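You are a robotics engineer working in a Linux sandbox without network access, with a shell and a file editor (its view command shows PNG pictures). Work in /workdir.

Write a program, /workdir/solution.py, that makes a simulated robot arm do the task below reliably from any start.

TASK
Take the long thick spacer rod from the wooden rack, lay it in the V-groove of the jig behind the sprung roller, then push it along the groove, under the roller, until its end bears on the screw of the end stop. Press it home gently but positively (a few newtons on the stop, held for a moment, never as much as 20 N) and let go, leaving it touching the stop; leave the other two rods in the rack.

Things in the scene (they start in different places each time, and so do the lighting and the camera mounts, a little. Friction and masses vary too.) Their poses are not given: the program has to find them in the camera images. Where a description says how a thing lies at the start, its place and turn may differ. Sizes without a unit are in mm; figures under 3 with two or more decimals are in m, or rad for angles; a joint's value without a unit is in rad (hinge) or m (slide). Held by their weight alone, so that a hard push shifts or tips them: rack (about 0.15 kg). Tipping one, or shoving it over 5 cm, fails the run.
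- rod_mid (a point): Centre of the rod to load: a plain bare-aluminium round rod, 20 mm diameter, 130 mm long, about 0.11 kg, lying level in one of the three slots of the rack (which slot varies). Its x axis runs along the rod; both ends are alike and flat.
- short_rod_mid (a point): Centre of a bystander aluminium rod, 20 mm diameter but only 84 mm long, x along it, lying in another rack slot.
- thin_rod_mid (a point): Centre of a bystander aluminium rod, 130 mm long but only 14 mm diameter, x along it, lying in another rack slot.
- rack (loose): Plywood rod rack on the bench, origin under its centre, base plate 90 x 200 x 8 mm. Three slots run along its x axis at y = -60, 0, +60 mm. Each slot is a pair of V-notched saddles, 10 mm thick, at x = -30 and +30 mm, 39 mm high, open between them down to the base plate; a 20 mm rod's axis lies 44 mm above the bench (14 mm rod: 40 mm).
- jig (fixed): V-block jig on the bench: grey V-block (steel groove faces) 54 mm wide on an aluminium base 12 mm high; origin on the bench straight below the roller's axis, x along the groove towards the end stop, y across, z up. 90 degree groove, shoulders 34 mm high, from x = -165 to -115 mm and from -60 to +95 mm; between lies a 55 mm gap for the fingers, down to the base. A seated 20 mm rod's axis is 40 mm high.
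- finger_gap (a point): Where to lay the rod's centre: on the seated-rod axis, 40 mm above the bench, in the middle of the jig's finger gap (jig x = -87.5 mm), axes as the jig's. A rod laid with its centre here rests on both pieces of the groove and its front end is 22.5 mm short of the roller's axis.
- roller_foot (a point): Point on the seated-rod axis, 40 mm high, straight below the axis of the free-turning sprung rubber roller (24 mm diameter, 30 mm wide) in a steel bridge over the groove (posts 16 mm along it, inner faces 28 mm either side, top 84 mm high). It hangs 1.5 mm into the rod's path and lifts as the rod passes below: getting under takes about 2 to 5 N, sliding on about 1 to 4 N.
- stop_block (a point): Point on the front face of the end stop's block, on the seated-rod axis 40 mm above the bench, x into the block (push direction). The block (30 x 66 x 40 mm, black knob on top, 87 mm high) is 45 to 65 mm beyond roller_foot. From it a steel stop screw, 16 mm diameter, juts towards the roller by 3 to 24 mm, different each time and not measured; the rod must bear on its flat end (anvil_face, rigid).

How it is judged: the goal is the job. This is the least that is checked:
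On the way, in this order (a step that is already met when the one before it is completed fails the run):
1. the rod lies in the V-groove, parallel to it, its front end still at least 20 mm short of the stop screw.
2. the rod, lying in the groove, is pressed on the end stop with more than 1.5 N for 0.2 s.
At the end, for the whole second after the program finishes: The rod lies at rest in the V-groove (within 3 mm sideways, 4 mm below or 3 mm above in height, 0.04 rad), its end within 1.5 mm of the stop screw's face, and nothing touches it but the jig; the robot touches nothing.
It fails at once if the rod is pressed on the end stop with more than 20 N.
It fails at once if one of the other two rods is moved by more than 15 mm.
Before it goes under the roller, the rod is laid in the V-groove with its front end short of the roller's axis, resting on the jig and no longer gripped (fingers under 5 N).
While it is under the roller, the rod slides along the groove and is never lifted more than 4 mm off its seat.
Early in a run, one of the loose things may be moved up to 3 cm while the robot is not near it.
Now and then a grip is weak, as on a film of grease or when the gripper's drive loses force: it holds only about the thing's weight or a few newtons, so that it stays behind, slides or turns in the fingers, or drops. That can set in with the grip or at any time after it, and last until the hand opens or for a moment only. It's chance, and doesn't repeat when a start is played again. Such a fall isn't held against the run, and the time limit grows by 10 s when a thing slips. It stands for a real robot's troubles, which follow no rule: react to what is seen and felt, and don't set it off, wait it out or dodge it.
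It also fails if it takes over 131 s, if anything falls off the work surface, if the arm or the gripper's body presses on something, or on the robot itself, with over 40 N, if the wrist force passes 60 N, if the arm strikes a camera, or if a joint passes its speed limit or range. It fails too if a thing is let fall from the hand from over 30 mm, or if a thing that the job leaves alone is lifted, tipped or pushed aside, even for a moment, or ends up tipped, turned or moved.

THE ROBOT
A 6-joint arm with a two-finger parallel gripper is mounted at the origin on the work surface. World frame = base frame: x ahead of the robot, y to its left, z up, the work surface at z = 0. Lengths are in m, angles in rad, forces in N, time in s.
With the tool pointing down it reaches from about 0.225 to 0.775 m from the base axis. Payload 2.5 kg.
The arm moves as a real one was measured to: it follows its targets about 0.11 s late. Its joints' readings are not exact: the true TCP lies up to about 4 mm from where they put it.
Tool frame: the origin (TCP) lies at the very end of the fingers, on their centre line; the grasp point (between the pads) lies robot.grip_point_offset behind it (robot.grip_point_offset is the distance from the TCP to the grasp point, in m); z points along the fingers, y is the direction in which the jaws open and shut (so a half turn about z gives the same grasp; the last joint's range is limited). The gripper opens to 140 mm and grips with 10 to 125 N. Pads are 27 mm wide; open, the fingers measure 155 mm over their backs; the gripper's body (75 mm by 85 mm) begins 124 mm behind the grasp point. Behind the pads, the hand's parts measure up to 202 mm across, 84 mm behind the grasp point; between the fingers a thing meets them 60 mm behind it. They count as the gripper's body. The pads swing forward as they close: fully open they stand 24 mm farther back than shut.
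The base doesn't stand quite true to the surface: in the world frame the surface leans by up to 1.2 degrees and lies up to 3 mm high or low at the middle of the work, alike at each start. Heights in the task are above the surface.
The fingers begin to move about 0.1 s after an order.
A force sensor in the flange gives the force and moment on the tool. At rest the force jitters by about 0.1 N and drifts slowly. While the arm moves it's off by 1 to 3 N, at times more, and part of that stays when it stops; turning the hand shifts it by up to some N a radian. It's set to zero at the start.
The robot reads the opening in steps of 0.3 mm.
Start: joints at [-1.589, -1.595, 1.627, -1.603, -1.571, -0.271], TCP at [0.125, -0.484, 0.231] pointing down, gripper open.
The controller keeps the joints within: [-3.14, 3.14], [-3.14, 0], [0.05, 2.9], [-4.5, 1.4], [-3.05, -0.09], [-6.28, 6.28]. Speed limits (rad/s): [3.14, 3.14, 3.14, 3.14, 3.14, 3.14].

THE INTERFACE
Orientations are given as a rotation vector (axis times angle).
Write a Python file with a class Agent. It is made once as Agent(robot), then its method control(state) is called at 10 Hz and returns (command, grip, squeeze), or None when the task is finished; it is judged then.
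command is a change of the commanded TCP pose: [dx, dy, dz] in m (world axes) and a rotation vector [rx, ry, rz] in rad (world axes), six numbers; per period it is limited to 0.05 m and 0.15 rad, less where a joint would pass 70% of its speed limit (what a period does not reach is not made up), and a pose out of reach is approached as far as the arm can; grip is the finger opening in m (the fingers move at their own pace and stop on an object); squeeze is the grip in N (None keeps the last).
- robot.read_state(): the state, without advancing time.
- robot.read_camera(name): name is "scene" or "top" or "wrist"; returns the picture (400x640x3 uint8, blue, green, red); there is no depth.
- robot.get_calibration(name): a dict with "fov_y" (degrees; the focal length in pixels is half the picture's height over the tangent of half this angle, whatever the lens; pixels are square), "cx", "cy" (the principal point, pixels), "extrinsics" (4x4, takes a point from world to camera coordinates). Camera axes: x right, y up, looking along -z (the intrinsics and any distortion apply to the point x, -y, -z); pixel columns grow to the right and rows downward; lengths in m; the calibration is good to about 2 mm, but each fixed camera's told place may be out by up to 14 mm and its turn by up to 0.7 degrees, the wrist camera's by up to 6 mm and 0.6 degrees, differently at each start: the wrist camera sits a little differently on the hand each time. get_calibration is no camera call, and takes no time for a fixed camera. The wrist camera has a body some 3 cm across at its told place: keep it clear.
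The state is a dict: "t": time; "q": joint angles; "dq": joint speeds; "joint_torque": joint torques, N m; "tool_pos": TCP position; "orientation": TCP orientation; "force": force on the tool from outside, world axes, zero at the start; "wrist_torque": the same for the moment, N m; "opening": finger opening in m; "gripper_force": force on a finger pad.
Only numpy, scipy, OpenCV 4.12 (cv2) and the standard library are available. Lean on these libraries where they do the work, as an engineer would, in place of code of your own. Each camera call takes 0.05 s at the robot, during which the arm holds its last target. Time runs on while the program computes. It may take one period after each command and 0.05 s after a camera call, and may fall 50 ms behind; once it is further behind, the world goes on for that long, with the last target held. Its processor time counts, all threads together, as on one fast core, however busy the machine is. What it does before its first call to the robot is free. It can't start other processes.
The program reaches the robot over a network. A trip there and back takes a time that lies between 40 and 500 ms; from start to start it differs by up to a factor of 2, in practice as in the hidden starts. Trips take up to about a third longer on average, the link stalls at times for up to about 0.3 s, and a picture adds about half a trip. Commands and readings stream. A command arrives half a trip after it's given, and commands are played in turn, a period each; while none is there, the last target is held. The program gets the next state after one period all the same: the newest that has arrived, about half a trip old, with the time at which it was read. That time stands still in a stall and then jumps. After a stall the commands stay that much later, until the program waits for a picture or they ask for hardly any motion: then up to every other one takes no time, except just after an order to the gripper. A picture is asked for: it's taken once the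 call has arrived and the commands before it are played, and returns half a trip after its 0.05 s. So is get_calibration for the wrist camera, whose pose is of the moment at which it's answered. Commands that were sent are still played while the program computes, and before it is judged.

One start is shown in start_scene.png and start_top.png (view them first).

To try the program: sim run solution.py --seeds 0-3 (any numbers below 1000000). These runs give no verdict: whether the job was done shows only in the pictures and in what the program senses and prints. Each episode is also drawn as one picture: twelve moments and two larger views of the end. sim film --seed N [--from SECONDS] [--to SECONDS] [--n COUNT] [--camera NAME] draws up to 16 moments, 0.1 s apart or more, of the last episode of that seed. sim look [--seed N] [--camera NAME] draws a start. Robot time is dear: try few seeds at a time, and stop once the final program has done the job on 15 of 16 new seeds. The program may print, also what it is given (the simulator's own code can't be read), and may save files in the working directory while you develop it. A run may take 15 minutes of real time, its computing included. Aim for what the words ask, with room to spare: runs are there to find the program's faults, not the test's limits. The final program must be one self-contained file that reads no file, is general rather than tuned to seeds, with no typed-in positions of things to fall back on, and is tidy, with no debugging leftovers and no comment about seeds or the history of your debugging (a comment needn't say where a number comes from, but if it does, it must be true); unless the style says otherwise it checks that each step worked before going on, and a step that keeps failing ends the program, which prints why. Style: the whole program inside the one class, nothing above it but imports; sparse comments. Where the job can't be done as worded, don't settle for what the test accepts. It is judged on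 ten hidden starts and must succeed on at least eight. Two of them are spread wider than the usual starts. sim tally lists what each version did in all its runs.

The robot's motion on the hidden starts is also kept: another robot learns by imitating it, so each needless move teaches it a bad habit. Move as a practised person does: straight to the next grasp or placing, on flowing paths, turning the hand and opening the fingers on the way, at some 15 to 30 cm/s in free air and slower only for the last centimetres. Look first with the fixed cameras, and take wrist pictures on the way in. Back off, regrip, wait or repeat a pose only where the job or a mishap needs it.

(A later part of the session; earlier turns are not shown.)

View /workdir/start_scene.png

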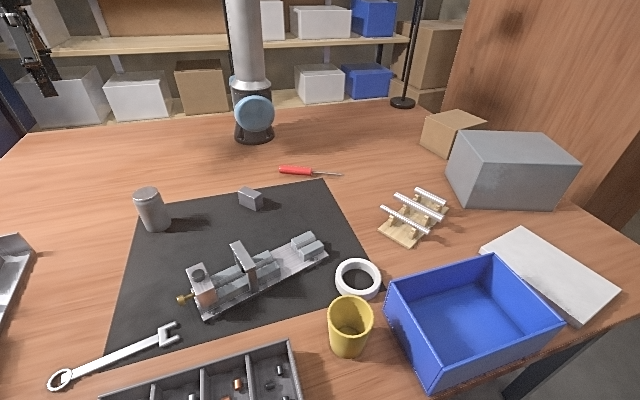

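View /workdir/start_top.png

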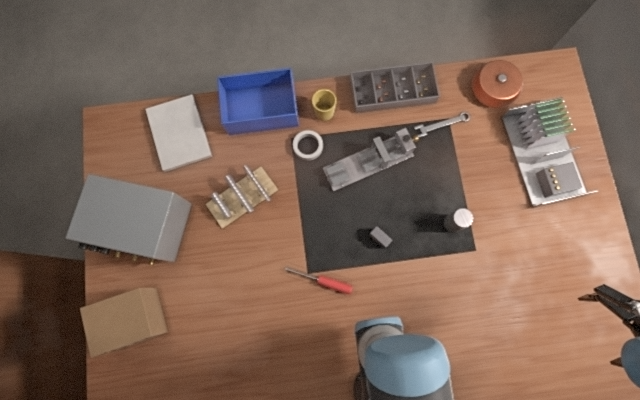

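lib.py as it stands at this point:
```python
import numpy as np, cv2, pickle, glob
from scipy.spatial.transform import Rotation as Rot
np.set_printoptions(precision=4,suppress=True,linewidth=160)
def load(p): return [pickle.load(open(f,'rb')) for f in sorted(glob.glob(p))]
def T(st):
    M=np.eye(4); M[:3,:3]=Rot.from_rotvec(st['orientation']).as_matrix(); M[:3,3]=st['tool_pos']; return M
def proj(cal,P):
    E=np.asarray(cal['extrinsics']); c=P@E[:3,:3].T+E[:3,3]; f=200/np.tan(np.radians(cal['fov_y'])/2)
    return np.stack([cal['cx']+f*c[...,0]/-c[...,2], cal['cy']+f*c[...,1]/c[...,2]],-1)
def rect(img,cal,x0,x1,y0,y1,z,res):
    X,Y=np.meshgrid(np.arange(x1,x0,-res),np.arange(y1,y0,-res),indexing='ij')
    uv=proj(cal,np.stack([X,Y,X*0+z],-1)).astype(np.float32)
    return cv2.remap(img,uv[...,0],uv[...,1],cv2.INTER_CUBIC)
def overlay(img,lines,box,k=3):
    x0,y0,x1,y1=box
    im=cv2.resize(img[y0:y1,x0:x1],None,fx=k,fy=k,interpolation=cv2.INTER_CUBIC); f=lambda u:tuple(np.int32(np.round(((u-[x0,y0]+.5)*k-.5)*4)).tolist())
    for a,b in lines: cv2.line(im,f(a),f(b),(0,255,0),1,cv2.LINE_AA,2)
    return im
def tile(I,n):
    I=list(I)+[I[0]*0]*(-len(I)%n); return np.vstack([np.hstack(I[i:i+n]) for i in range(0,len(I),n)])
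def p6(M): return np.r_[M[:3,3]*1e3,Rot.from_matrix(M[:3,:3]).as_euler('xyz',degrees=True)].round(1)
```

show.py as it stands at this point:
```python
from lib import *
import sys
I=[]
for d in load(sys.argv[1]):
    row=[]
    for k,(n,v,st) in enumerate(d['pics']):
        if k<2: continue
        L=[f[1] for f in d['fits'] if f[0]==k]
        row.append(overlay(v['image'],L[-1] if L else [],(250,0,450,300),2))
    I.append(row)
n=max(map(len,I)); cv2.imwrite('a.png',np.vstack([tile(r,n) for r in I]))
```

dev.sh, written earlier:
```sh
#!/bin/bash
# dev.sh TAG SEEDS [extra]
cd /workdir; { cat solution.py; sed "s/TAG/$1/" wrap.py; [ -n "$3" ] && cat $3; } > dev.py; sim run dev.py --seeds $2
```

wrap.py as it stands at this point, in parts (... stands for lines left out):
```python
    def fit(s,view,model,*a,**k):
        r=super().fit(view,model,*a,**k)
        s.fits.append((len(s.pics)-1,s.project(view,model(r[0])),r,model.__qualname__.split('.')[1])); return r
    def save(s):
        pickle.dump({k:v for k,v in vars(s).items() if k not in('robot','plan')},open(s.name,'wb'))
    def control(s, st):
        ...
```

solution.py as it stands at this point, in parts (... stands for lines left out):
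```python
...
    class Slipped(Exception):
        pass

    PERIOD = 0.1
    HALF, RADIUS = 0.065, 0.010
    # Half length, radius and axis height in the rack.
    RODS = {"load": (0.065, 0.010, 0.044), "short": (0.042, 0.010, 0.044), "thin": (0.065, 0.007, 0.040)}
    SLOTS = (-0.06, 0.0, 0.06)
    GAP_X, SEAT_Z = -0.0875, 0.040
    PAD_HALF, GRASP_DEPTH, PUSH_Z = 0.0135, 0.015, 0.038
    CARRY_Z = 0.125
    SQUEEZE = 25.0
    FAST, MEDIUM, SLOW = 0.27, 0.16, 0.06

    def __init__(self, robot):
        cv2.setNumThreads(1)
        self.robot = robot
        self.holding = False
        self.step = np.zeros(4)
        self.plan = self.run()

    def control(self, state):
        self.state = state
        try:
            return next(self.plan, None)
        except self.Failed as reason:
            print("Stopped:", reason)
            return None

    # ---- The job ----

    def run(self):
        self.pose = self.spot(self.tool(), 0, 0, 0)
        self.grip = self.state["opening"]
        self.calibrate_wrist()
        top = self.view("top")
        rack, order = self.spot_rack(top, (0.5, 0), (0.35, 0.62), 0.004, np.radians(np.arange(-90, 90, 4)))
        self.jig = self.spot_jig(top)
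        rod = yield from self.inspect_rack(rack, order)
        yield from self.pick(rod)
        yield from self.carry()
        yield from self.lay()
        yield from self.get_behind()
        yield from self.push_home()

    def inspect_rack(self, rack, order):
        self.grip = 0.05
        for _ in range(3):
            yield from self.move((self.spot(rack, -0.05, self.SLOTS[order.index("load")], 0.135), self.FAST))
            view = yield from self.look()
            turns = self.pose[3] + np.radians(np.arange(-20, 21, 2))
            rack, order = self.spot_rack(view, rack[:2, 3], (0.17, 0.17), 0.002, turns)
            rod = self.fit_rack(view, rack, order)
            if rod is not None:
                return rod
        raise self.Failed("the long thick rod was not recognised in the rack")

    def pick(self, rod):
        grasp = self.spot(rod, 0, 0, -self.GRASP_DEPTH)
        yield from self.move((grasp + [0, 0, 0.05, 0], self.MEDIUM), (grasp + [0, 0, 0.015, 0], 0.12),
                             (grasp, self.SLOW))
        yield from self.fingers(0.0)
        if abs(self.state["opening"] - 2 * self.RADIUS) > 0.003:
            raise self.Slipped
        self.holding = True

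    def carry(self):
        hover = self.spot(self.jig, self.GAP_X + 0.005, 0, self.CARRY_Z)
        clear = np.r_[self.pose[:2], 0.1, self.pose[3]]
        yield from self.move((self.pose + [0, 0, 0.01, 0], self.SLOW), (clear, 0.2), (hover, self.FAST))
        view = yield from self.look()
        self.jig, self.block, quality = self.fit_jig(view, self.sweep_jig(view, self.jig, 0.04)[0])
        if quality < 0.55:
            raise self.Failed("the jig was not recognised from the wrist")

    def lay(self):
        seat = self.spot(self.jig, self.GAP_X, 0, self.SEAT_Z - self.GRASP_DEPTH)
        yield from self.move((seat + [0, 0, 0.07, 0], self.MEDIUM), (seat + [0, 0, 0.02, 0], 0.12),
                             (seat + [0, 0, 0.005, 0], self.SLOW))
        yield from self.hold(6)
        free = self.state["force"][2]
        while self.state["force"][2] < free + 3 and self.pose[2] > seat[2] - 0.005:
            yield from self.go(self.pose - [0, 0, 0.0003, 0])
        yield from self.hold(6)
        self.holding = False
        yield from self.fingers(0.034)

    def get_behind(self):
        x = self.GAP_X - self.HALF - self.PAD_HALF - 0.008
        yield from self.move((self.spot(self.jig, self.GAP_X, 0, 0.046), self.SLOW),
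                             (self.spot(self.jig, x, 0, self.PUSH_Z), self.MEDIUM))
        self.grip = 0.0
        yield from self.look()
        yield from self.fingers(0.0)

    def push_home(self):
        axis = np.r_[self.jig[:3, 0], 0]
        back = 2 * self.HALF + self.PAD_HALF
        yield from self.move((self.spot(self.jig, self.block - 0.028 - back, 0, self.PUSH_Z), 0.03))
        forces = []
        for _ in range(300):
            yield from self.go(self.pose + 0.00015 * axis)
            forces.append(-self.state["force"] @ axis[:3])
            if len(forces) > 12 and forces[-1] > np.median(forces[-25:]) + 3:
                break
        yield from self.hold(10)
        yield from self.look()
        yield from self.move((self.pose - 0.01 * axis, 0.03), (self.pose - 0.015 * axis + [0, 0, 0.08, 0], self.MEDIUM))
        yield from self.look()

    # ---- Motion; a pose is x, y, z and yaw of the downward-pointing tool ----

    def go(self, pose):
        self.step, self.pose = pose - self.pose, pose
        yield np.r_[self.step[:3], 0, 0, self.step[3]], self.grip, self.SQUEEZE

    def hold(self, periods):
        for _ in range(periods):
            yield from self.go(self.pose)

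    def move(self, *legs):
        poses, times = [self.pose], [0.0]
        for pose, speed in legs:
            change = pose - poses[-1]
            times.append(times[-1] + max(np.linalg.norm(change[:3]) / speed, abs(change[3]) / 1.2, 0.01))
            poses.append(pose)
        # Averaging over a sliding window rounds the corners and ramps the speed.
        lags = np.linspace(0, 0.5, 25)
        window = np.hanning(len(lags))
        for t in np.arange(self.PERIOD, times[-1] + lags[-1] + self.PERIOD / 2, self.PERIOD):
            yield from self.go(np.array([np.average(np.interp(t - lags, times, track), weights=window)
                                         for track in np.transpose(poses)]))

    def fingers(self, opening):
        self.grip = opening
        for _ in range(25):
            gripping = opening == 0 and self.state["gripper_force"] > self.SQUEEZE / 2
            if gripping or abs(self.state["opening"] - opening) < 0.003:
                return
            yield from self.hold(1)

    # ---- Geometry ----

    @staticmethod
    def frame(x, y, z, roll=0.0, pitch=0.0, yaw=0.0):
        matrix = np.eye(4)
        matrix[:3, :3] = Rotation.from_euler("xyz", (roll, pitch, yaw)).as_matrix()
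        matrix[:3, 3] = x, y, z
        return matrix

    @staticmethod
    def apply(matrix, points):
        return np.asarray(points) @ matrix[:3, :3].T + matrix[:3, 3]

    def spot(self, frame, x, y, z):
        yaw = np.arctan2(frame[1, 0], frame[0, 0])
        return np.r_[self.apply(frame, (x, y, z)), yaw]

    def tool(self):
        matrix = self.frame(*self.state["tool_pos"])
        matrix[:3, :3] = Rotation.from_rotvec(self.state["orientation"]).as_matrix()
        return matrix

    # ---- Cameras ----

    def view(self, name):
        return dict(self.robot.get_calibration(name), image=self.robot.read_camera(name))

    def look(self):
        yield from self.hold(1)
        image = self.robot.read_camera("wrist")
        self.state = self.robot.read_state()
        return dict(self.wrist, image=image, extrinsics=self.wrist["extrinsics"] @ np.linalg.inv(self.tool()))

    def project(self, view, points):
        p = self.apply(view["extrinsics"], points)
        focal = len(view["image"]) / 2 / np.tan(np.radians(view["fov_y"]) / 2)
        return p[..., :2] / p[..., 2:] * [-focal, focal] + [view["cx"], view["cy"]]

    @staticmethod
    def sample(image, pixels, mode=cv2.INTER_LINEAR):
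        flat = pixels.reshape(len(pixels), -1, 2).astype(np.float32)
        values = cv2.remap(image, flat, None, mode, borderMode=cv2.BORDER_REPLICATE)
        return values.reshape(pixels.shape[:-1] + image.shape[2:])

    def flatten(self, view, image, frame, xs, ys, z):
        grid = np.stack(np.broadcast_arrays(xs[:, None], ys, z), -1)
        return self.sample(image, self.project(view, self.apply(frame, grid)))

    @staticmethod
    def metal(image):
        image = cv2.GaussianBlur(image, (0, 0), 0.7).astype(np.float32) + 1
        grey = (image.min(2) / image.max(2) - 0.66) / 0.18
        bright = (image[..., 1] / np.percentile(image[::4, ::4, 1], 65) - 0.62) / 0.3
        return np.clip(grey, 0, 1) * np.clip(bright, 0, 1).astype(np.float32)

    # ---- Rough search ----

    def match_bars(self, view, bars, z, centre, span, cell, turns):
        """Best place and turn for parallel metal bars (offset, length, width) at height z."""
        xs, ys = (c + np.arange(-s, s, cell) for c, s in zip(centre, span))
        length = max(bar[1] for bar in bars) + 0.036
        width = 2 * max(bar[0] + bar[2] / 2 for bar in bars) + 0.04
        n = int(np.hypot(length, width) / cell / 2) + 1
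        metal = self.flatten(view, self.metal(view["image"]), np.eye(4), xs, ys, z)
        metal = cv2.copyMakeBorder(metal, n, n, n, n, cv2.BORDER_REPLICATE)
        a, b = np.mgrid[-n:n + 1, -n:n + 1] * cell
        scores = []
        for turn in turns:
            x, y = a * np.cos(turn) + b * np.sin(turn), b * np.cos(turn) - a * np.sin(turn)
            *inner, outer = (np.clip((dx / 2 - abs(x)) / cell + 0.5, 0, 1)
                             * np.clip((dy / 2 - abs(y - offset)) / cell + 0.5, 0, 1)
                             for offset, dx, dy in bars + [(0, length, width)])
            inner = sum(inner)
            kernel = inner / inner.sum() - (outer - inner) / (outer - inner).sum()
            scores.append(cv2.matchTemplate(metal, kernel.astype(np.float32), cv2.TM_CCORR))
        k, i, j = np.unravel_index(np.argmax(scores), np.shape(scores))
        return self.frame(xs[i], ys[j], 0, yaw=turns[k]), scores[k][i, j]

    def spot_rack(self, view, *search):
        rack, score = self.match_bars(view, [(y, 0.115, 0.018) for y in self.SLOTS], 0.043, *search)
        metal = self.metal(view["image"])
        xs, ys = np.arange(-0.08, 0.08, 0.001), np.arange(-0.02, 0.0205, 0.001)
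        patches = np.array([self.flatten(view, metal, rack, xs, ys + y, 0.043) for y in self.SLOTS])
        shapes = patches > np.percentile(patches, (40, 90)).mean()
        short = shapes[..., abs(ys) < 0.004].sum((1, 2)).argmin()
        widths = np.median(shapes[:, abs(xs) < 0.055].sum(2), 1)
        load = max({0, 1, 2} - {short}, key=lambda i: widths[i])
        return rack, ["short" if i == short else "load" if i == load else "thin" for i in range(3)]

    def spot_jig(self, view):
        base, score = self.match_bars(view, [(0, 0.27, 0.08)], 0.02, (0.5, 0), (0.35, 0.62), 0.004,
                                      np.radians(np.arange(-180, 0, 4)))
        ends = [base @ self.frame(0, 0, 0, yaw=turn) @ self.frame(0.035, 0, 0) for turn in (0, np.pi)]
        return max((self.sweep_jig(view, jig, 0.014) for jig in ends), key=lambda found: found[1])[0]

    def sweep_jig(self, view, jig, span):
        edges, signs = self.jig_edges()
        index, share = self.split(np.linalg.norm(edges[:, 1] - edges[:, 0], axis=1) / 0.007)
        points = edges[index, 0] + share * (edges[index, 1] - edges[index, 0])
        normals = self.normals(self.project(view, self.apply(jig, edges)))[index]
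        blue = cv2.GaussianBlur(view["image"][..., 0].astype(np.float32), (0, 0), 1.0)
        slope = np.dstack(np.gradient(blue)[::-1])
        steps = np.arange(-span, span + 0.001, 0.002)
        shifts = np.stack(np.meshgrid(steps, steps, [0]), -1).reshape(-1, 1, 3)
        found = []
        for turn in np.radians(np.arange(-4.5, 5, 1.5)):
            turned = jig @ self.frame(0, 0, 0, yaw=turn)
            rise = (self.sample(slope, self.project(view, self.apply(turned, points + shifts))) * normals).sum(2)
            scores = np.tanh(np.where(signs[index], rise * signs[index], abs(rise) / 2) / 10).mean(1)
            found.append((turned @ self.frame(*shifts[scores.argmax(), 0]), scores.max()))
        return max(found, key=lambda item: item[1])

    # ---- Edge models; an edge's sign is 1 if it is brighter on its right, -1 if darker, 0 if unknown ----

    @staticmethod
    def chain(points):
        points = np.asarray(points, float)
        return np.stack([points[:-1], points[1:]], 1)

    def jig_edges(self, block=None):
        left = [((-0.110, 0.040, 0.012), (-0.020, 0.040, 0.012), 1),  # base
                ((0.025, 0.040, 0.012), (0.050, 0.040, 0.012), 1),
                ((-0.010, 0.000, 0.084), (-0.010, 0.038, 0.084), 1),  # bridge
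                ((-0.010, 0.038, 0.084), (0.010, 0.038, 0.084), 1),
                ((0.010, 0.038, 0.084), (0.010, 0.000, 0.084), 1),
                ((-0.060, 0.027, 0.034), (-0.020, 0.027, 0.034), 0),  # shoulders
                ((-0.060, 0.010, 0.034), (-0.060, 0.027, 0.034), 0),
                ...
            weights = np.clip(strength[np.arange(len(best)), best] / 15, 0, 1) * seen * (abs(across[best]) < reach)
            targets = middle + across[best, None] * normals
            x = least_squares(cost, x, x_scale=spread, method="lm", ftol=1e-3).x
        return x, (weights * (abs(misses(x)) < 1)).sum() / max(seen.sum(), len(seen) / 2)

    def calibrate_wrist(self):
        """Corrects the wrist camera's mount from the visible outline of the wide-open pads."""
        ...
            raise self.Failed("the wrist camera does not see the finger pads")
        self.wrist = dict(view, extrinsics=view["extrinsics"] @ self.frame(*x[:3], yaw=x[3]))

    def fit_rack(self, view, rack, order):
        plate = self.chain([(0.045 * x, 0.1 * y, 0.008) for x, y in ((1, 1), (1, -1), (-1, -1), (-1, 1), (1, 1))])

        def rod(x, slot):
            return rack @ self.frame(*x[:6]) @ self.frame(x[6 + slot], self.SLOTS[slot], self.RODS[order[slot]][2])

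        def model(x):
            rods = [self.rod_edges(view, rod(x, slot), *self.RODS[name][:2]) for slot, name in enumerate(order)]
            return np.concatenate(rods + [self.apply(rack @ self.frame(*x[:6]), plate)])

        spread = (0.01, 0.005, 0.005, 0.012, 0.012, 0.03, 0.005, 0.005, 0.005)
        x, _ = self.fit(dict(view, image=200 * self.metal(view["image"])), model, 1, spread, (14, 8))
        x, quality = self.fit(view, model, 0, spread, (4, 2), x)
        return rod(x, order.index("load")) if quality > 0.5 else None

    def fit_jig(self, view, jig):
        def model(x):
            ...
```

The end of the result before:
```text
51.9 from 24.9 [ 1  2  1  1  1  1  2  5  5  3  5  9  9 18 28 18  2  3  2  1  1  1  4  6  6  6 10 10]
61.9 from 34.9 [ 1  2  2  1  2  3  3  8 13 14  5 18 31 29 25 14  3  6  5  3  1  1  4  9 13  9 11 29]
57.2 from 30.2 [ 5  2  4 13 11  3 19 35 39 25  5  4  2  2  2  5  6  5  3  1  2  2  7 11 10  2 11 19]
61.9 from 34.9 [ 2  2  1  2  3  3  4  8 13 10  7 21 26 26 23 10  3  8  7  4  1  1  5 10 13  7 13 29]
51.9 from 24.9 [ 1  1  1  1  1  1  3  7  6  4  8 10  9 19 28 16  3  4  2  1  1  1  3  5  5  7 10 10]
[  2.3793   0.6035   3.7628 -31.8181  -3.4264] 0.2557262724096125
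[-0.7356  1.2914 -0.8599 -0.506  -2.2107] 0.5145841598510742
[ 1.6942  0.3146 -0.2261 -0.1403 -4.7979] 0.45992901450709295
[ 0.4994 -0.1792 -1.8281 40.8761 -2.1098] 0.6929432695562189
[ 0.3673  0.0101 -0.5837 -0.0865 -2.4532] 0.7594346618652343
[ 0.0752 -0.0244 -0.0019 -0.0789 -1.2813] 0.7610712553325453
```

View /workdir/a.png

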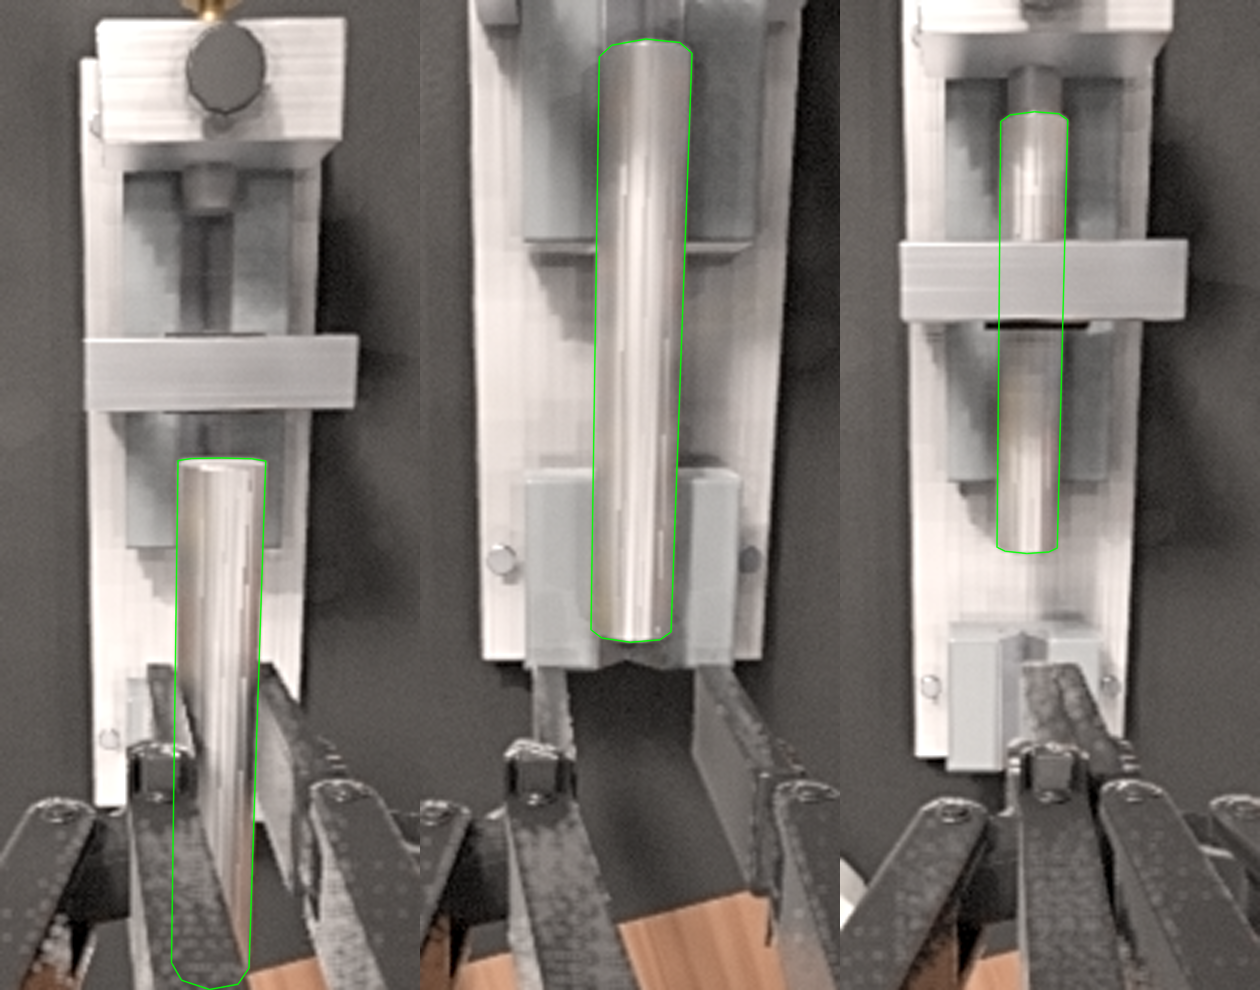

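```bash
cd /workdir; python3 - <<'E'
s=open('solution.py').read()
a=s.index("    PERIOD = 0.1"); b=s.index("    # ---- Geometry ----")
s=s[:a]+'''    PERIOD = 0.1
    HALF, RADIUS = 0.065, 0.010
    # Half length, radius and axis height in the rack.
    RODS = {"load": (HALF, RADIUS, 0.044), "short": (0.042, 0.010, 0.044), "thin": (0.065, 0.007, 0.040)}
    SLOTS = (-0.06, 0.0, 0.06)
    GAP_X, SEAT_Z, PUSH_Z, HOVER_Z = -0.0875, 0.040, 0.038, 0.125
    PAD_HALF, OPEN, SQUEEZE = 0.0135, 0.044, 20.0
    LEVER = 0.34  # force sensor to fingertips
    FAST, MEDIUM, SLOW = 0.27, 0.16, 0.06
    BENCH = (0.5, 0.0), (0.35, 0.62), 0.004  # centre, half size and cell of the area searched
    ALL_TURNS = np.radians(np.arange(-90, 90, 4))

    def __init__(self, robot):
        cv2.setNumThreads(1)
        self.robot = robot
        self.holding = False
        self.squeeze = self.SQUEEZE
        self.plan = self.run()

    def control(self, state):
        self.state = state
        try:
            return next(self.plan, None)
        except self.Failed as reason:
            print("Stopped:", reason)
            return None

    # ---- The job ----

    def run(self):
        self.pose = self.home = np.r_[self.state["tool_pos"], self.heading(self.tool())]
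        self.grip = self.state["opening"]
        top = self.view("top")
        self.calibrate_wrist()
        self.rack, order = self.spot_rack(top, *self.BENCH, self.ALL_TURNS)
        self.jig = self.spot_jig(top)
        rod = yield from self.inspect_rack(order)
        for tries_left in (3, 2, 1, 0):
            try:
                if not self.seated(rod):
                    held = yield from self.pick(rod)
                    view = yield from self.inspect_jig()
                    rod = yield from self.lay(view, held)
                yield from self.get_behind(rod)
                break
            except self.Slipped as reason:
                if not tries_left:
                    raise self.Failed(f"{reason}, at the fourth attempt")
                print("Recovering:", reason)
                rod = yield from self.find_lost(rod)
        face = yield from self.push_home()
        yield from self.leave(face)

    def inspect_rack(self, order):
        self.grip = self.OPEN
        for _ in range(4):
            yield from self.travel(self.spot(self.rack, -0.05, self.SLOTS[order.index("load")], self.HOVER_Z + 0.01))
            view = yield from self.look()
            expected, turns = order, self.pose[3] + np.radians(np.arange(-24, 25, 2))
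            self.rack, order = self.spot_rack(view, self.rack[:2, 3], (0.17, 0.17), 0.002, turns)
            rack, rods, quality = self.fit_rack(view, order)
            if order == expected and quality > 0.5:
                self.rack, self.others = rack, [rods["short"], rods["thin"]]
                return rods["load"]
        raise self.Failed("the long thick rod was not recognised in the rack")

    def pick(self, rod):
        along, depth = self.choose_grasp(rod)
        grasp = self.spot(rod, along, 0, -depth)
        yield from self.descend(grasp, 0.055)
        self.grip, self.squeeze = 0.0, self.SQUEEZE
        yield from self.until(lambda: self.state["opening"] < 2 * self.RADIUS + 0.002)
        if abs(self.state["opening"] - 2 * self.RADIUS) > 0.004:
            raise self.Slipped("the fingers did not close on the rod")
        self.holding, self.firm = True, depth == self.robot.grip_point_offset
        return self.frame(-along, 0, -depth, roll=np.pi)

    def inspect_jig(self):
        for _ in range(3):
            yield from self.travel(self.spot(self.jig, self.GAP_X + 0.008, 0, self.HOVER_Z))
            view = yield from self.look()
            jig, block, quality = self.fit_jig(view, self.sweep_jig(view, self.jig, 0.044)[0])
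            if quality > 0.5:
                self.jig, self.block = jig, block
                if self.project(view, self.apply(jig, (block, 0, 0.074)))[1] > 10:
                    self.clear_to = self.free_groove(view)
                    return view
        raise self.Failed("the jig was not recognised from the wrist")

    def lay(self, view, held):
        shift, sag = self.fit_held(view, held)
        centre = held[0, 3] + shift
        x = self.GAP_X - np.clip(centre, -0.01, 0.01)
        seat = self.spot(self.jig, x, 0, self.SEAT_Z + held[2, 3])
        if self.firm and sag < 0.005:
            height, speed, touch = 0.0015, 0.0015, 1.5
        else:
            # A light grip lets the groove level a rod that has moved in the fingers.
            height, speed, touch, self.squeeze = sag + 0.005, 0.004, 7.0, 10.0
        yield from self.descend(seat + [0, 0, height, 0], max(0.075 - height, 0.03))
        start, forces = self.pose[2], []
        while len(forces) < 3 or forces[-1] < np.median(forces[:5]) + touch:
            if self.pose[2] < seat[2] - 0.003:
                break
            following = self.state["tool_pos"][2] - self.pose[2] < speed * 0.8
            yield from self.go(self.pose - [0, 0, speed * self.PERIOD * (following or not forces and self.pose[2] > start - 0.001), 0])
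            if self.state["tool_pos"][2] < start + 0.002:
                forces.append(self.state["force"][2])
            if len(forces) > 15 + (height + 0.003) / speed / self.PERIOD:
                break
        self.holding, self.grip, self.squeeze = False, 0.034, self.SQUEEZE
        yield from self.hold(3)
        return self.jig @ self.frame(x + centre, 0, self.SEAT_Z)

    def get_behind(self, rod):
        for _ in range(3):
            x = self.in_jig(rod[:3, 3])[0] - self.HALF - self.PAD_HALF - 0.008
            behind = self.spot(self.jig, x, 0, self.PUSH_Z)
            rise = max(0.0, behind[2] + 0.009 - self.pose[2])
            yield from self.move((self.pose + [0, 0, rise, 0], 0.08), (behind, self.MEDIUM))
            self.grip = 0.0
            rod = self.fit_seated((yield from self.look()), self.in_jig(rod[:3, 3])[0])
            if rod is None:
                raise self.Slipped("the rod is not lying in the groove")
            if self.in_jig(rod[:3, 3])[0] - self.HALF - self.PAD_HALF > x:
                return
            self.grip = 0.034
            yield from self.hold(3)
        raise self.Failed("the fingers could not get behind the rod")

    def push_home(self):
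        axis, reach = np.r_[self.jig[:3, 0], 0], 2 * self.HALF + self.PAD_HALF

        def nose(tool_pos):
            return self.in_jig(tool_pos[:3])[0] + reach

        def thrust():
            # The wrist moment gives the push far more steadily than the force reading does.
            return self.state["wrist_torque"] @ self.jig[:3, 1] / self.LEVER

        idle, sliding, pressed_at = thrust(), [], None
        for command in self.move((self.spot(self.jig, self.clear_to - reach, 0, self.PUSH_Z), 0.04)):
            yield command
            if thrust() > idle + 12:
                yield from self.move((np.r_[self.state["tool_pos"], self.pose[3]] - 0.005 * axis, self.FAST))
                raise self.Failed("the rod jammed on its way under the roller")
        for _ in range(300):
            position = nose(self.state["tool_pos"])
            load = thrust() - min(np.median(sliding) if sliding else np.inf, idle + 6)
            if position > 0.004 and load < 1:
                sliding = sliding[-14:] + [thrust()]
            pressed_at = None if load < 3 else pressed_at or self.state["t"]
            if pressed_at and self.state["t"] > pressed_at + 0.25:
                if not self.block - 0.029 < position < self.block + 0.002:
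                    raise self.Failed("the rod stuck where the stop screw cannot be")
                return position
            # The arm is springy: limiting the target's lead limits the force, however late the readings are.
            advance = np.clip(position + 0.0016 - nose(self.pose), 0, 0.0002) if load < 3 else 0.0
            yield from self.go(self.pose + advance * axis)
            if position > self.block + 0.004:
                break
        raise self.Failed("the stop was not felt")

    def leave(self, face):
        back = np.r_[-self.jig[:3, 0], 0]
        yield from self.move((self.pose + 0.007 * back, 0.03), (self.pose + 0.01 * back + [0, 0, 0.07, 0], self.MEDIUM))
        rod = self.fit_seated((yield from self.look()), face - self.HALF)
        if rod is None or abs(self.in_jig(rod[:3, 3])[0] + self.HALF - face) > 0.002:
            raise self.Failed("the rod was pressed home but is not seen resting at the stop")
        print("Done: the rod rests against the stop.")

    # ---- Mishaps ----

    def find_lost(self, rod):
        self.holding, self.grip = False, self.OPEN
        if np.linalg.norm(self.state["tool_pos"][:2] - rod[:2, 3]) > 0.03:
            rod = self.frame(*self.state["tool_pos"], yaw=self.heading(self.tool()))
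        for _ in range(3):
            yield from self.go(self.pose + self.step / 2)
        for _ in range(6):
            hover = self.spot(rod, -0.05, 0, 0)
            yield from self.travel(np.r_[hover[:2], self.HOVER_Z + 0.01, hover[3]])
            view = yield from self.look()
            seen = self.spot_rod(view, rod[:2, 3], (0.3, 0.3), 0.003)
            if seen is None and np.linalg.norm(self.in_jig(rod[:3, 3])[:2] - (self.GAP_X, 0)) < 0.08:
                seen = self.fit_seated((yield from self.inspect_jig()), self.GAP_X)
                if seen is not None:
                    return seen
            if seen is not None and np.linalg.norm(seen[:2, 3] - rod[:2, 3]) < 0.006:
                return seen
            rod = seen if seen is not None else self.spot_rod(self.view("top"), *self.BENCH)
            if rod is None:
                yield from self.travel(self.home)
                rod = self.spot_rod(self.view("top"), *self.BENCH)
            if rod is None or not 0.26 < np.linalg.norm(rod[:2, 3]) < 0.77:
                break
        raise self.Failed("the dropped rod was not found at rest within reach")

    def choose_grasp(self, rod):
        """Place along the rod and depth at which the fingers clear the bench, the rack and the jig."""
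        height = rod[2, 3] - max(self.rack[2, 3], self.jig[2, 3])
        depth = np.clip(height - 0.004, 0.006, self.robot.grip_point_offset)
        boxes = [(self.jig, (-0.035, 0), (0.135, 0.04), 0.012), (self.rack, (0, 0), (0.045, 0.1), 0.008),
                 (self.rack, (-0.03, 0), (0.005, 0.08), 0.039), (self.rack, (0.03, 0), (0.005, 0.08), 0.039)]
        tips = np.array([(x, y, -depth) for x in (-0.016, 0, 0.016) for y in (-0.031, -0.012, 0.012, 0.031)])
        for along in (0.0, -0.006, 0.006, -0.012, 0.012, 0.018):
            points = self.apply(rod, tips + [along, 0, 0])
            for frame, centre, half, top in boxes:
                local = self.apply(np.linalg.inv(frame), points)
                if ((abs(local[:, :2] - centre) < half).all(1) & (local[:, 2] < top + 0.002)).any():
                    break
            else:
                return along, depth
        raise self.Failed("there is no room for the fingers beside the rod")

    # ---- Motion; a pose is x, y, z and yaw of the downward-pointing tool ----

    def go(self, pose):
        self.step, self.pose = pose - self.pose, pose
        yield np.r_[self.step[:3], 0, 0, self.step[3]], self.grip, self.squeeze
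        if self.holding and self.state["opening"] < 1.4 * self.RADIUS:
            raise self.Slipped("the rod slipped out of the fingers")
        if self.holding and self.pose[2] > 0.06 and self.state["gripper_force"] < self.squeeze / 2:
            self.firm = False

    def hold(self, periods):
        for _ in range(periods):
            yield from self.go(self.pose)

    def until(self, condition):
        for _ in range(25):
            if condition():
                return
            yield from self.hold(1)

    def move(self, *legs):
        poses, times = [self.pose], [0.0]
        for pose, speed in legs:
            change = pose - poses[-1]
            times.append(times[-1] + max(np.linalg.norm(change[:3]) / speed, abs(change[3]) / 1.2, 0.01))
            poses.append(pose)
        # Averaging over a sliding window rounds the corners and ramps the speed.
        lags = np.linspace(0, 0.5, 25)
        window = np.hanning(len(lags))
        for t in np.arange(self.PERIOD, times[-1] + lags[-1] + self.PERIOD / 2, self.PERIOD):
            yield from self.go(np.array([np.average(np.interp(t - lags, times, track), weights=window)
                                         for track in np.transpose(poses)]))

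    def travel(self, goal):
        start, legs = self.pose, []
        if start[2] < 0.09:
            start = np.r_[start[:2], 0.1, start[3]]
            legs = [(self.pose + [0, 0, 0.008, 0], self.SLOW), (start, 0.2)]
        line = np.linspace(start, goal, 12)[1:]
        # Bend the path outwards where it would pass too near the base.
        line[:-1, :2] *= np.maximum(1, 0.3 / np.linalg.norm(line[:-1, :2], axis=1, keepdims=True))
        yield from self.move(*legs, *((pose, self.FAST) for pose in line))

    def descend(self, goal, clearance):
        yield from self.move((goal + [0, 0, clearance, 0], self.MEDIUM), (goal + [0, 0, 0.012, 0], 0.13),
                             (goal, self.SLOW))

'''+s[b:]
s=s.replace('''    def spot(self, frame, x, y, z):
        yaw = np.arctan2(frame[1, 0], frame[0, 0])
        return np.r_[self.apply(frame, (x, y, z)), yaw]
''','''    @staticmethod
    def heading(frame):
        return np.arctan2(frame[1, 0], frame[0, 0])

    def spot(self, frame, x, y, z):
        return np.r_[self.apply(frame, (x, y, z)), np.unwrap([self.pose[3], self.heading(frame)])[1]]

    def in_jig(self, point):
        return self.apply(np.linalg.inv(self.jig), point)

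    def seated(self, rod):
        return (abs(self.in_jig(rod[:3, 3]) - (self.GAP_X, 0, self.SEAT_Z)) < (0.06, 0.003, 0.004)).all()
''')
s=s.replace('''        yield from self.hold(1)
        image = self.robot.read_camera("wrist")
        self.state = self.robot.read_state()
''','''        yield from self.hold(1)
        image = self.robot.read_camera("wrist")
        self.state = self.robot.read_state()
        yield from self.until(lambda: np.linalg.norm(self.state["tool_pos"] - self.pose[:3]) < 0.0005)
        self.pose = self.spot(self.tool(), 0, 0, 0)
''')
s=s.replace('''        base, score = self.match_bars(view, [(0, 0.27, 0.08)], 0.02, (0.5, 0), (0.35, 0.62), 0.004,
                                      np.radians(np.arange(-180, 0, 4)))
        ends = [base @ self.frame(0, 0, 0, yaw=turn) @ self.frame(0.035, 0, 0) for turn in (0, np.pi)]
        return max((self.sweep_jig(view, jig, 0.014) for jig in ends), key=lambda found: found[1])[0]
''','''        guesses = [base @ self.frame(0, 0, 0, yaw=turn) @ self.frame(0.035, 0, 0)
                   for base in self.match_bars(view, [(0, 0.27, 0.08)], 0.02, *self.BENCH, self.ALL_TURNS)
                   for turn in (0, np.pi)]
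        jig, score = max((self.sweep_jig(view, jig, 0.016) for jig in guesses),
                         key=lambda found: found[1], default=(None, 0))
        if score < 0.55:
            raise self.Failed("the jig is not in sight")
        return jig

    def spot_rod(self, view, *area):
        view = dict(view, image=view["image"].copy())
        for other in self.others:
            outline = self.project(view, self.rod_edges(view, other, 0.07, 0.012)[:, 0])
            cv2.fillConvexPoly(view["image"], outline.astype(np.int32), (0, 0, 0))
        metal = dict(view, image=200 * self.metal(view["image"]))
        found = []
        for z in (self.RADIUS, self.RODS["load"][2]):
            for guess in self.match_bars(view, [(0, 0.13, 0.02)], z, *area, self.pose[3] + self.ALL_TURNS):
                spread = (0.01, 0.01, 0.005, 0.02, 0.05)
                rod, _ = self.fit_rod(metal, guess @ self.frame(0, 0, z), 1, (0.01, 0.01, 0.001, 0.01, 0.05), (8, 4))
                found.append(self.fit_rod(view, rod, 0, spread, (3, 2)))
        rod, quality = max(found, key=lambda item: item[1], default=(None, 0))
        return rod if quality > 0.6 else None
''')
s=s.replace('''        k, i, j = np.unravel_index(np.argmax(scores), np.shape(scores))
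        return self.frame(xs[i], ys[j], 0, yaw=turns[k]), scores[k][i, j]
''','''        best, turn, places = np.max(scores, 0), turns[np.argmax(scores, 0)], []
        while len(places) < 3 and best.max() > 0.3:
            j, i = cv2.minMaxLoc(best)[3]
            places.append(self.frame(xs[i], ys[j], 0, yaw=turn[i, j]))
            cv2.circle(best, (j, i), int(0.05 / cell), 0, -1)
        return places
''').replace("Best place and turn for parallel metal bars (offset, length, width) at height z.","Likeliest places, best first, of parallel metal bars (offset, length, width) at height z.")
s=s.replace('''        rack, score = self.match_bars(view, [(y, 0.115, 0.018) for y in self.SLOTS], 0.043, *search)
        metal = self.metal(view["image"])
''','''        places = self.match_bars(view, [(y, 0.125, 0.018) for y in self.SLOTS], 0.043, *search)
        if not places:
            raise self.Failed("the rack is not in sight")
        rack, metal = places[0], self.metal(view["image"])
''')
s=s.replace('''        return x, (weights * (abs(misses(x)) < 1)).sum() / max(seen.sum(), len(seen) / 2)
''','''        worth = np.bincount(index)[index] ** -0.5
        return x, worth @ (weights * (abs(misses(x)) < 1)) / max(worth @ seen, worth.sum() * 0.6)
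''')
s=s.replace("def fit_rack(self, view, rack, order):","def fit_rack(self, view, order):").replace("return rack @ self.frame(*x[:6]) @","return self.rack @ self.frame(*x[:6]) @").replace("self.apply(rack @ self.frame(*x[:6]), plate)","self.apply(self.rack @ self.frame(*x[:6]), plate)")
s=s.replace('''        return rod(x, order.index("load")) if quality > 0.5 else None
''','''        return self.rack @ self.frame(*x[:6]), {name: rod(x, slot) for slot, name in enumerate(order)}, quality
''')
s+='''
    def fit_rod(self, view, guess, signs, spread, reaches, half=HALF):
        def rod(x):
            return guess @ self.frame(*x[:3], 0, *x[3:])

        x, quality = self.fit(view, lambda x: self.rod_edges(view, rod(x), half, self.RADIUS), signs, spread, reaches)
        return rod(x), quality

    def fit_seated(self, view, x):
        found = []
        for shift in sorted(np.linspace(-0.035, 0.035, 15), key=abs):
            found.append(self.fit_rod(view, self.jig @ self.frame(x + shift, 0, self.SEAT_Z), 0,
                                      (0.005, 0.0005, 0.0005, 0.005, 0.005), (6, 3, 2)))
            if found[-1][1] > 0.7:
                break
        rod, quality = max(found, key=lambda item: item[1])
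        return rod if quality > 0.55 else None

    def fit_held(self, view, held):
        """How far the rod has slid along the fingers, and how far below its planned height it may hang."""
        front = self.tool() @ held @ self.frame(self.HALF - 0.03, 0, 0)
        seen, quality = self.fit_rod(view, front, 0, (0.005, 0.0005, 0.003, 0.05, 0.005), (10, 5, 2), 0.03)
        if quality < 0.35:
            return 0.0, 0.03
        change = np.linalg.inv(front) @ seen
        ends = self.apply(change, [(0.03, 0, 0), (0.03 - 2 * self.HALF, 0, 0)])
        return change[0, 3], max(abs(ends[0, 2]), -change[2, 3])

    def free_groove(self, view):
        """How far the groove is plainly empty: up to the first thing or shadow seen across it."""
        xs, arc = np.arange(self.block - 0.028, self.block - 0.001, 0.0005), np.linspace(-0.9, 0.9, 13)
        rims = np.stack(np.broadcast_arrays(xs[:, None], 0.008 * np.sin(arc), self.SEAT_Z + 0.008 * np.cos(arc)), -1)
        shade = np.log(cv2.GaussianBlur(view["image"].astype(np.float32), (0, 0), 0.7).mean(2) + 10)
        shade = self.sample(shade, self.project(view, self.apply(self.jig, rims)))
        return xs[np.argmax(abs(shade[4:] - shade[:-4]).mean(1) > 0.09)] - 0.001
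'''
open('solution.py','w').write(s)
w=open('wrap.py').read()
w=w.replace("    def save(s):",'''    def fit_held(s,*a):
        r=super().fit_held(*a); print('held shift %.1f sag %.1f'%(r[0]*1e3,r[1]*1e3),s.firm); return r
    def push_home(s):
        n=len(s.log); f=yield from super().push_home(); s.face=f
        print('block %.1f clear %.1f face %.1f'%(s.block*1e3,s.clear_to*1e3,f*1e3)); return f
    def save(s):''')
open('wrap.py','w').write(w)
E
cat > summ.py <<'E'
from lib import *
import sys
for d in load(sys.argv[1]):
    L=d['log'];J=d['jig'];Ji=np.linalg.inv(J);ph=np.array([l[3].split('/')[0] for l in L]);t=np.array([l[0]['t'] for l in L])
    P=np.array([Ji[:3,:3]@l[0]['tool_pos']+Ji[:3,3] for l in L])*1e3;F=np.array([l[0]['force'] for l in L]);M=np.array([l[0]['wrist_torque']@J[:3,1]/.34 for l in L])
    print(d['name'][14:],end=' ')
    if 'face' not in d: print('NO FACE');continue
    i=np.where(ph=='lay')[0]
    if len(i):
        i=i[-1]; w=slice(i-8,i+7); f0=np.median(F[i+7:i+12,2]); print('lay Fz %.1f zmin %.1f dur %.1f'%(F[w,2].max()-f0,P[w,2].min(),(ph=='lay').sum()/10),end=' | ')
    i=np.where(ph=='push_home')[0]; idle=M[i[2]]; nose=P[:,0]+143.5; k=np.arange(i[0],len(L)); sl=np.median(M[k][(nose[k]>6)&(nose[k]<d['face']*1e3-.5)&(k<=i[-1])])
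    on=k[(M[k]-sl>1.5)&(nose[k]>15)]
    r=d['fits'][-1][2]
    print('slide %.1f peak stop %.1f for %.1fs push %.1fs jut %.1f creep %.1f endfit dx %.1f q %.2f T %.1f'%(sl-idle,M[k].max()-sl,t[on[-1]]-t[on[0]],len(i)/10,(d['block']-d['face'])*1e3,(d['face']-d['clear_to'])*1e3,r[0][0]*1e3,r[1],t[-1]),p6(J))
E
./dev.sh r2 1-4 | grep -v drawn; python3 summ.py 'data/r2*'; python3 show.py 'data/r2*'
```

View /workdir/a.png

```text
seed 1: ran (30.49 s, 1.03 s of it while the program computed)
  peaks (forces smoothed over 0.04 s; joint_speed as a share of its limit): {'wrist_N': 24.78, 'joint_speed': 0.3}
  printed:
    /workdir/data/r2_229562220657.pkl
    held shift -1.2 sag 8.6 True
    block 52.0 clear 34.5 face 40.0
    Done: the rod rests against the stop.
    calibrate_wrist:1.00 fit_rack:0.67 fit_rack:0.71 fit_jig:0.77 fit_rod:0.68 fit_rod:0.56 fit_rod:0.55 fit_rod:0.46 fit_rod:0.44 fit_rod:0.47 fit_rod:0.45 fit_rod:0.32 fit_rod:0.34 fit_rod:0.33 fit_rod:0.33 fit_rod:0.31 fit_rod:0.35 fit_rod:0.32 fit_rod:0.30 fit_rod:0.32 fit_rod:0.56 fit_rod:0.41 fit_rod:0.56 fit_rod:0.42 fit_rod:0.23 fit_rod:0.34 fit_rod:0.32 fit_rod:0.45 fit_rod:0.37 fit_rod:0.43 fit_rod:0.39 fit_rod:0.37 fit_rod:0.25 fit_rod:0.25 fit_rod:0.36
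seed 2: ran (26.22 s, 0.54 s of it while the program computed)
  peaks (forces smoothed over 0.04 s; joint_speed as a share of its limit): {'wrist_N': 11.12, 'joint_speed': 0.27}
  printed:
    /workdir/data/r2_229562224617.pkl
    held shift -0.1 sag 2.9 True
    block 57.2 clear 34.2 face 39.0
    Done: the rod rests against the stop.
    calibrate_wrist:1.00 fit_rack:0.68 fit_rack:0.84 fit_jig:0.89 fit_rod:0.59 fit_rod:0.81 fit_rod:0.73
seed 3: ran (30.57 s, 0.56 s of it while the program computed)
  peaks (forces smoothed over 0.04 s; joint_speed as a share of its limit): {'wrist_N': 11.06, 'joint_speed': 0.3}
  printed:
    /workdir/data/r2_229565580339.pkl
    held shift -0.3 sag 1.6 True
    block 47.3 clear 30.8 face 38.8
    Done: the rod rests against the stop.
    calibrate_wrist:0.99 fit_rack:0.66 fit_rack:0.76 fit_jig:0.87 fit_rod:0.40 fit_rod:0.75 fit_rod:0.76
seed 4: ran (31.26 s, 0.58 s of it while the program computed)
  peaks (forces smoothed over 0.04 s; joint_speed as a share of its limit): {'wrist_N': 9.59, 'joint_speed': 0.28}
  printed:
    /workdir/data/r2_229564422008.pkl
    held shift 1.0 sag 1.4 True
    block 57.1 clear 45.6 face 51.7
    Done: the rod rests against the stop.
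    calibrate_wrist:1.00 fit_rack:0.79 fit_rack:0.81 fit_jig:0.92 fit_rod:0.68 fit_rod:0.70 fit_rod:0.75
4 run
r2_229562220657.pkl lay Fz 24.0 zmin 18.2 dur 5.9 | slide 1.2 peak stop 8.3 for 1.1s push 6.3s jut 12.0 creep 5.5 endfit dx -4.5 q 0.36 T 28.1 [ 645.4 -173.3   -3.2   -0.7    0.4  -74.3]
r2_229562224617.pkl lay Fz 1.3 zmin 19.8 dur 3.8 | slide 1.5 peak stop 8.4 for 1.0s push 5.9s jut 18.2 creep 4.8 endfit dx -0.4 q 0.73 T 24.2 [ 454.6 -204.6    0.7   -1.3    0.4 -103.7]
r2_229564422008.pkl lay Fz 2.3 zmin 18.3 dur 4.8 | slide 1.8 peak stop 7.2 for 1.3s push 7.6s jut 5.3 creep 6.2 endfit dx -0.8 q 0.75 T 29.0 [ 578.8 -162.    -0.3   -1.1    0.5 -104. ]
r2_229565580339.pkl lay Fz 9.6 zmin 20.6 dur 3.4 | slide 1.7 peak stop 7.6 for 1.3s push 8.3s jut 8.5 creep 8.0 endfit dx -0.6 q 0.76 T 28.2 [ 618.6 -200.3   -3.6   -0.7    1.   -87.2]
```

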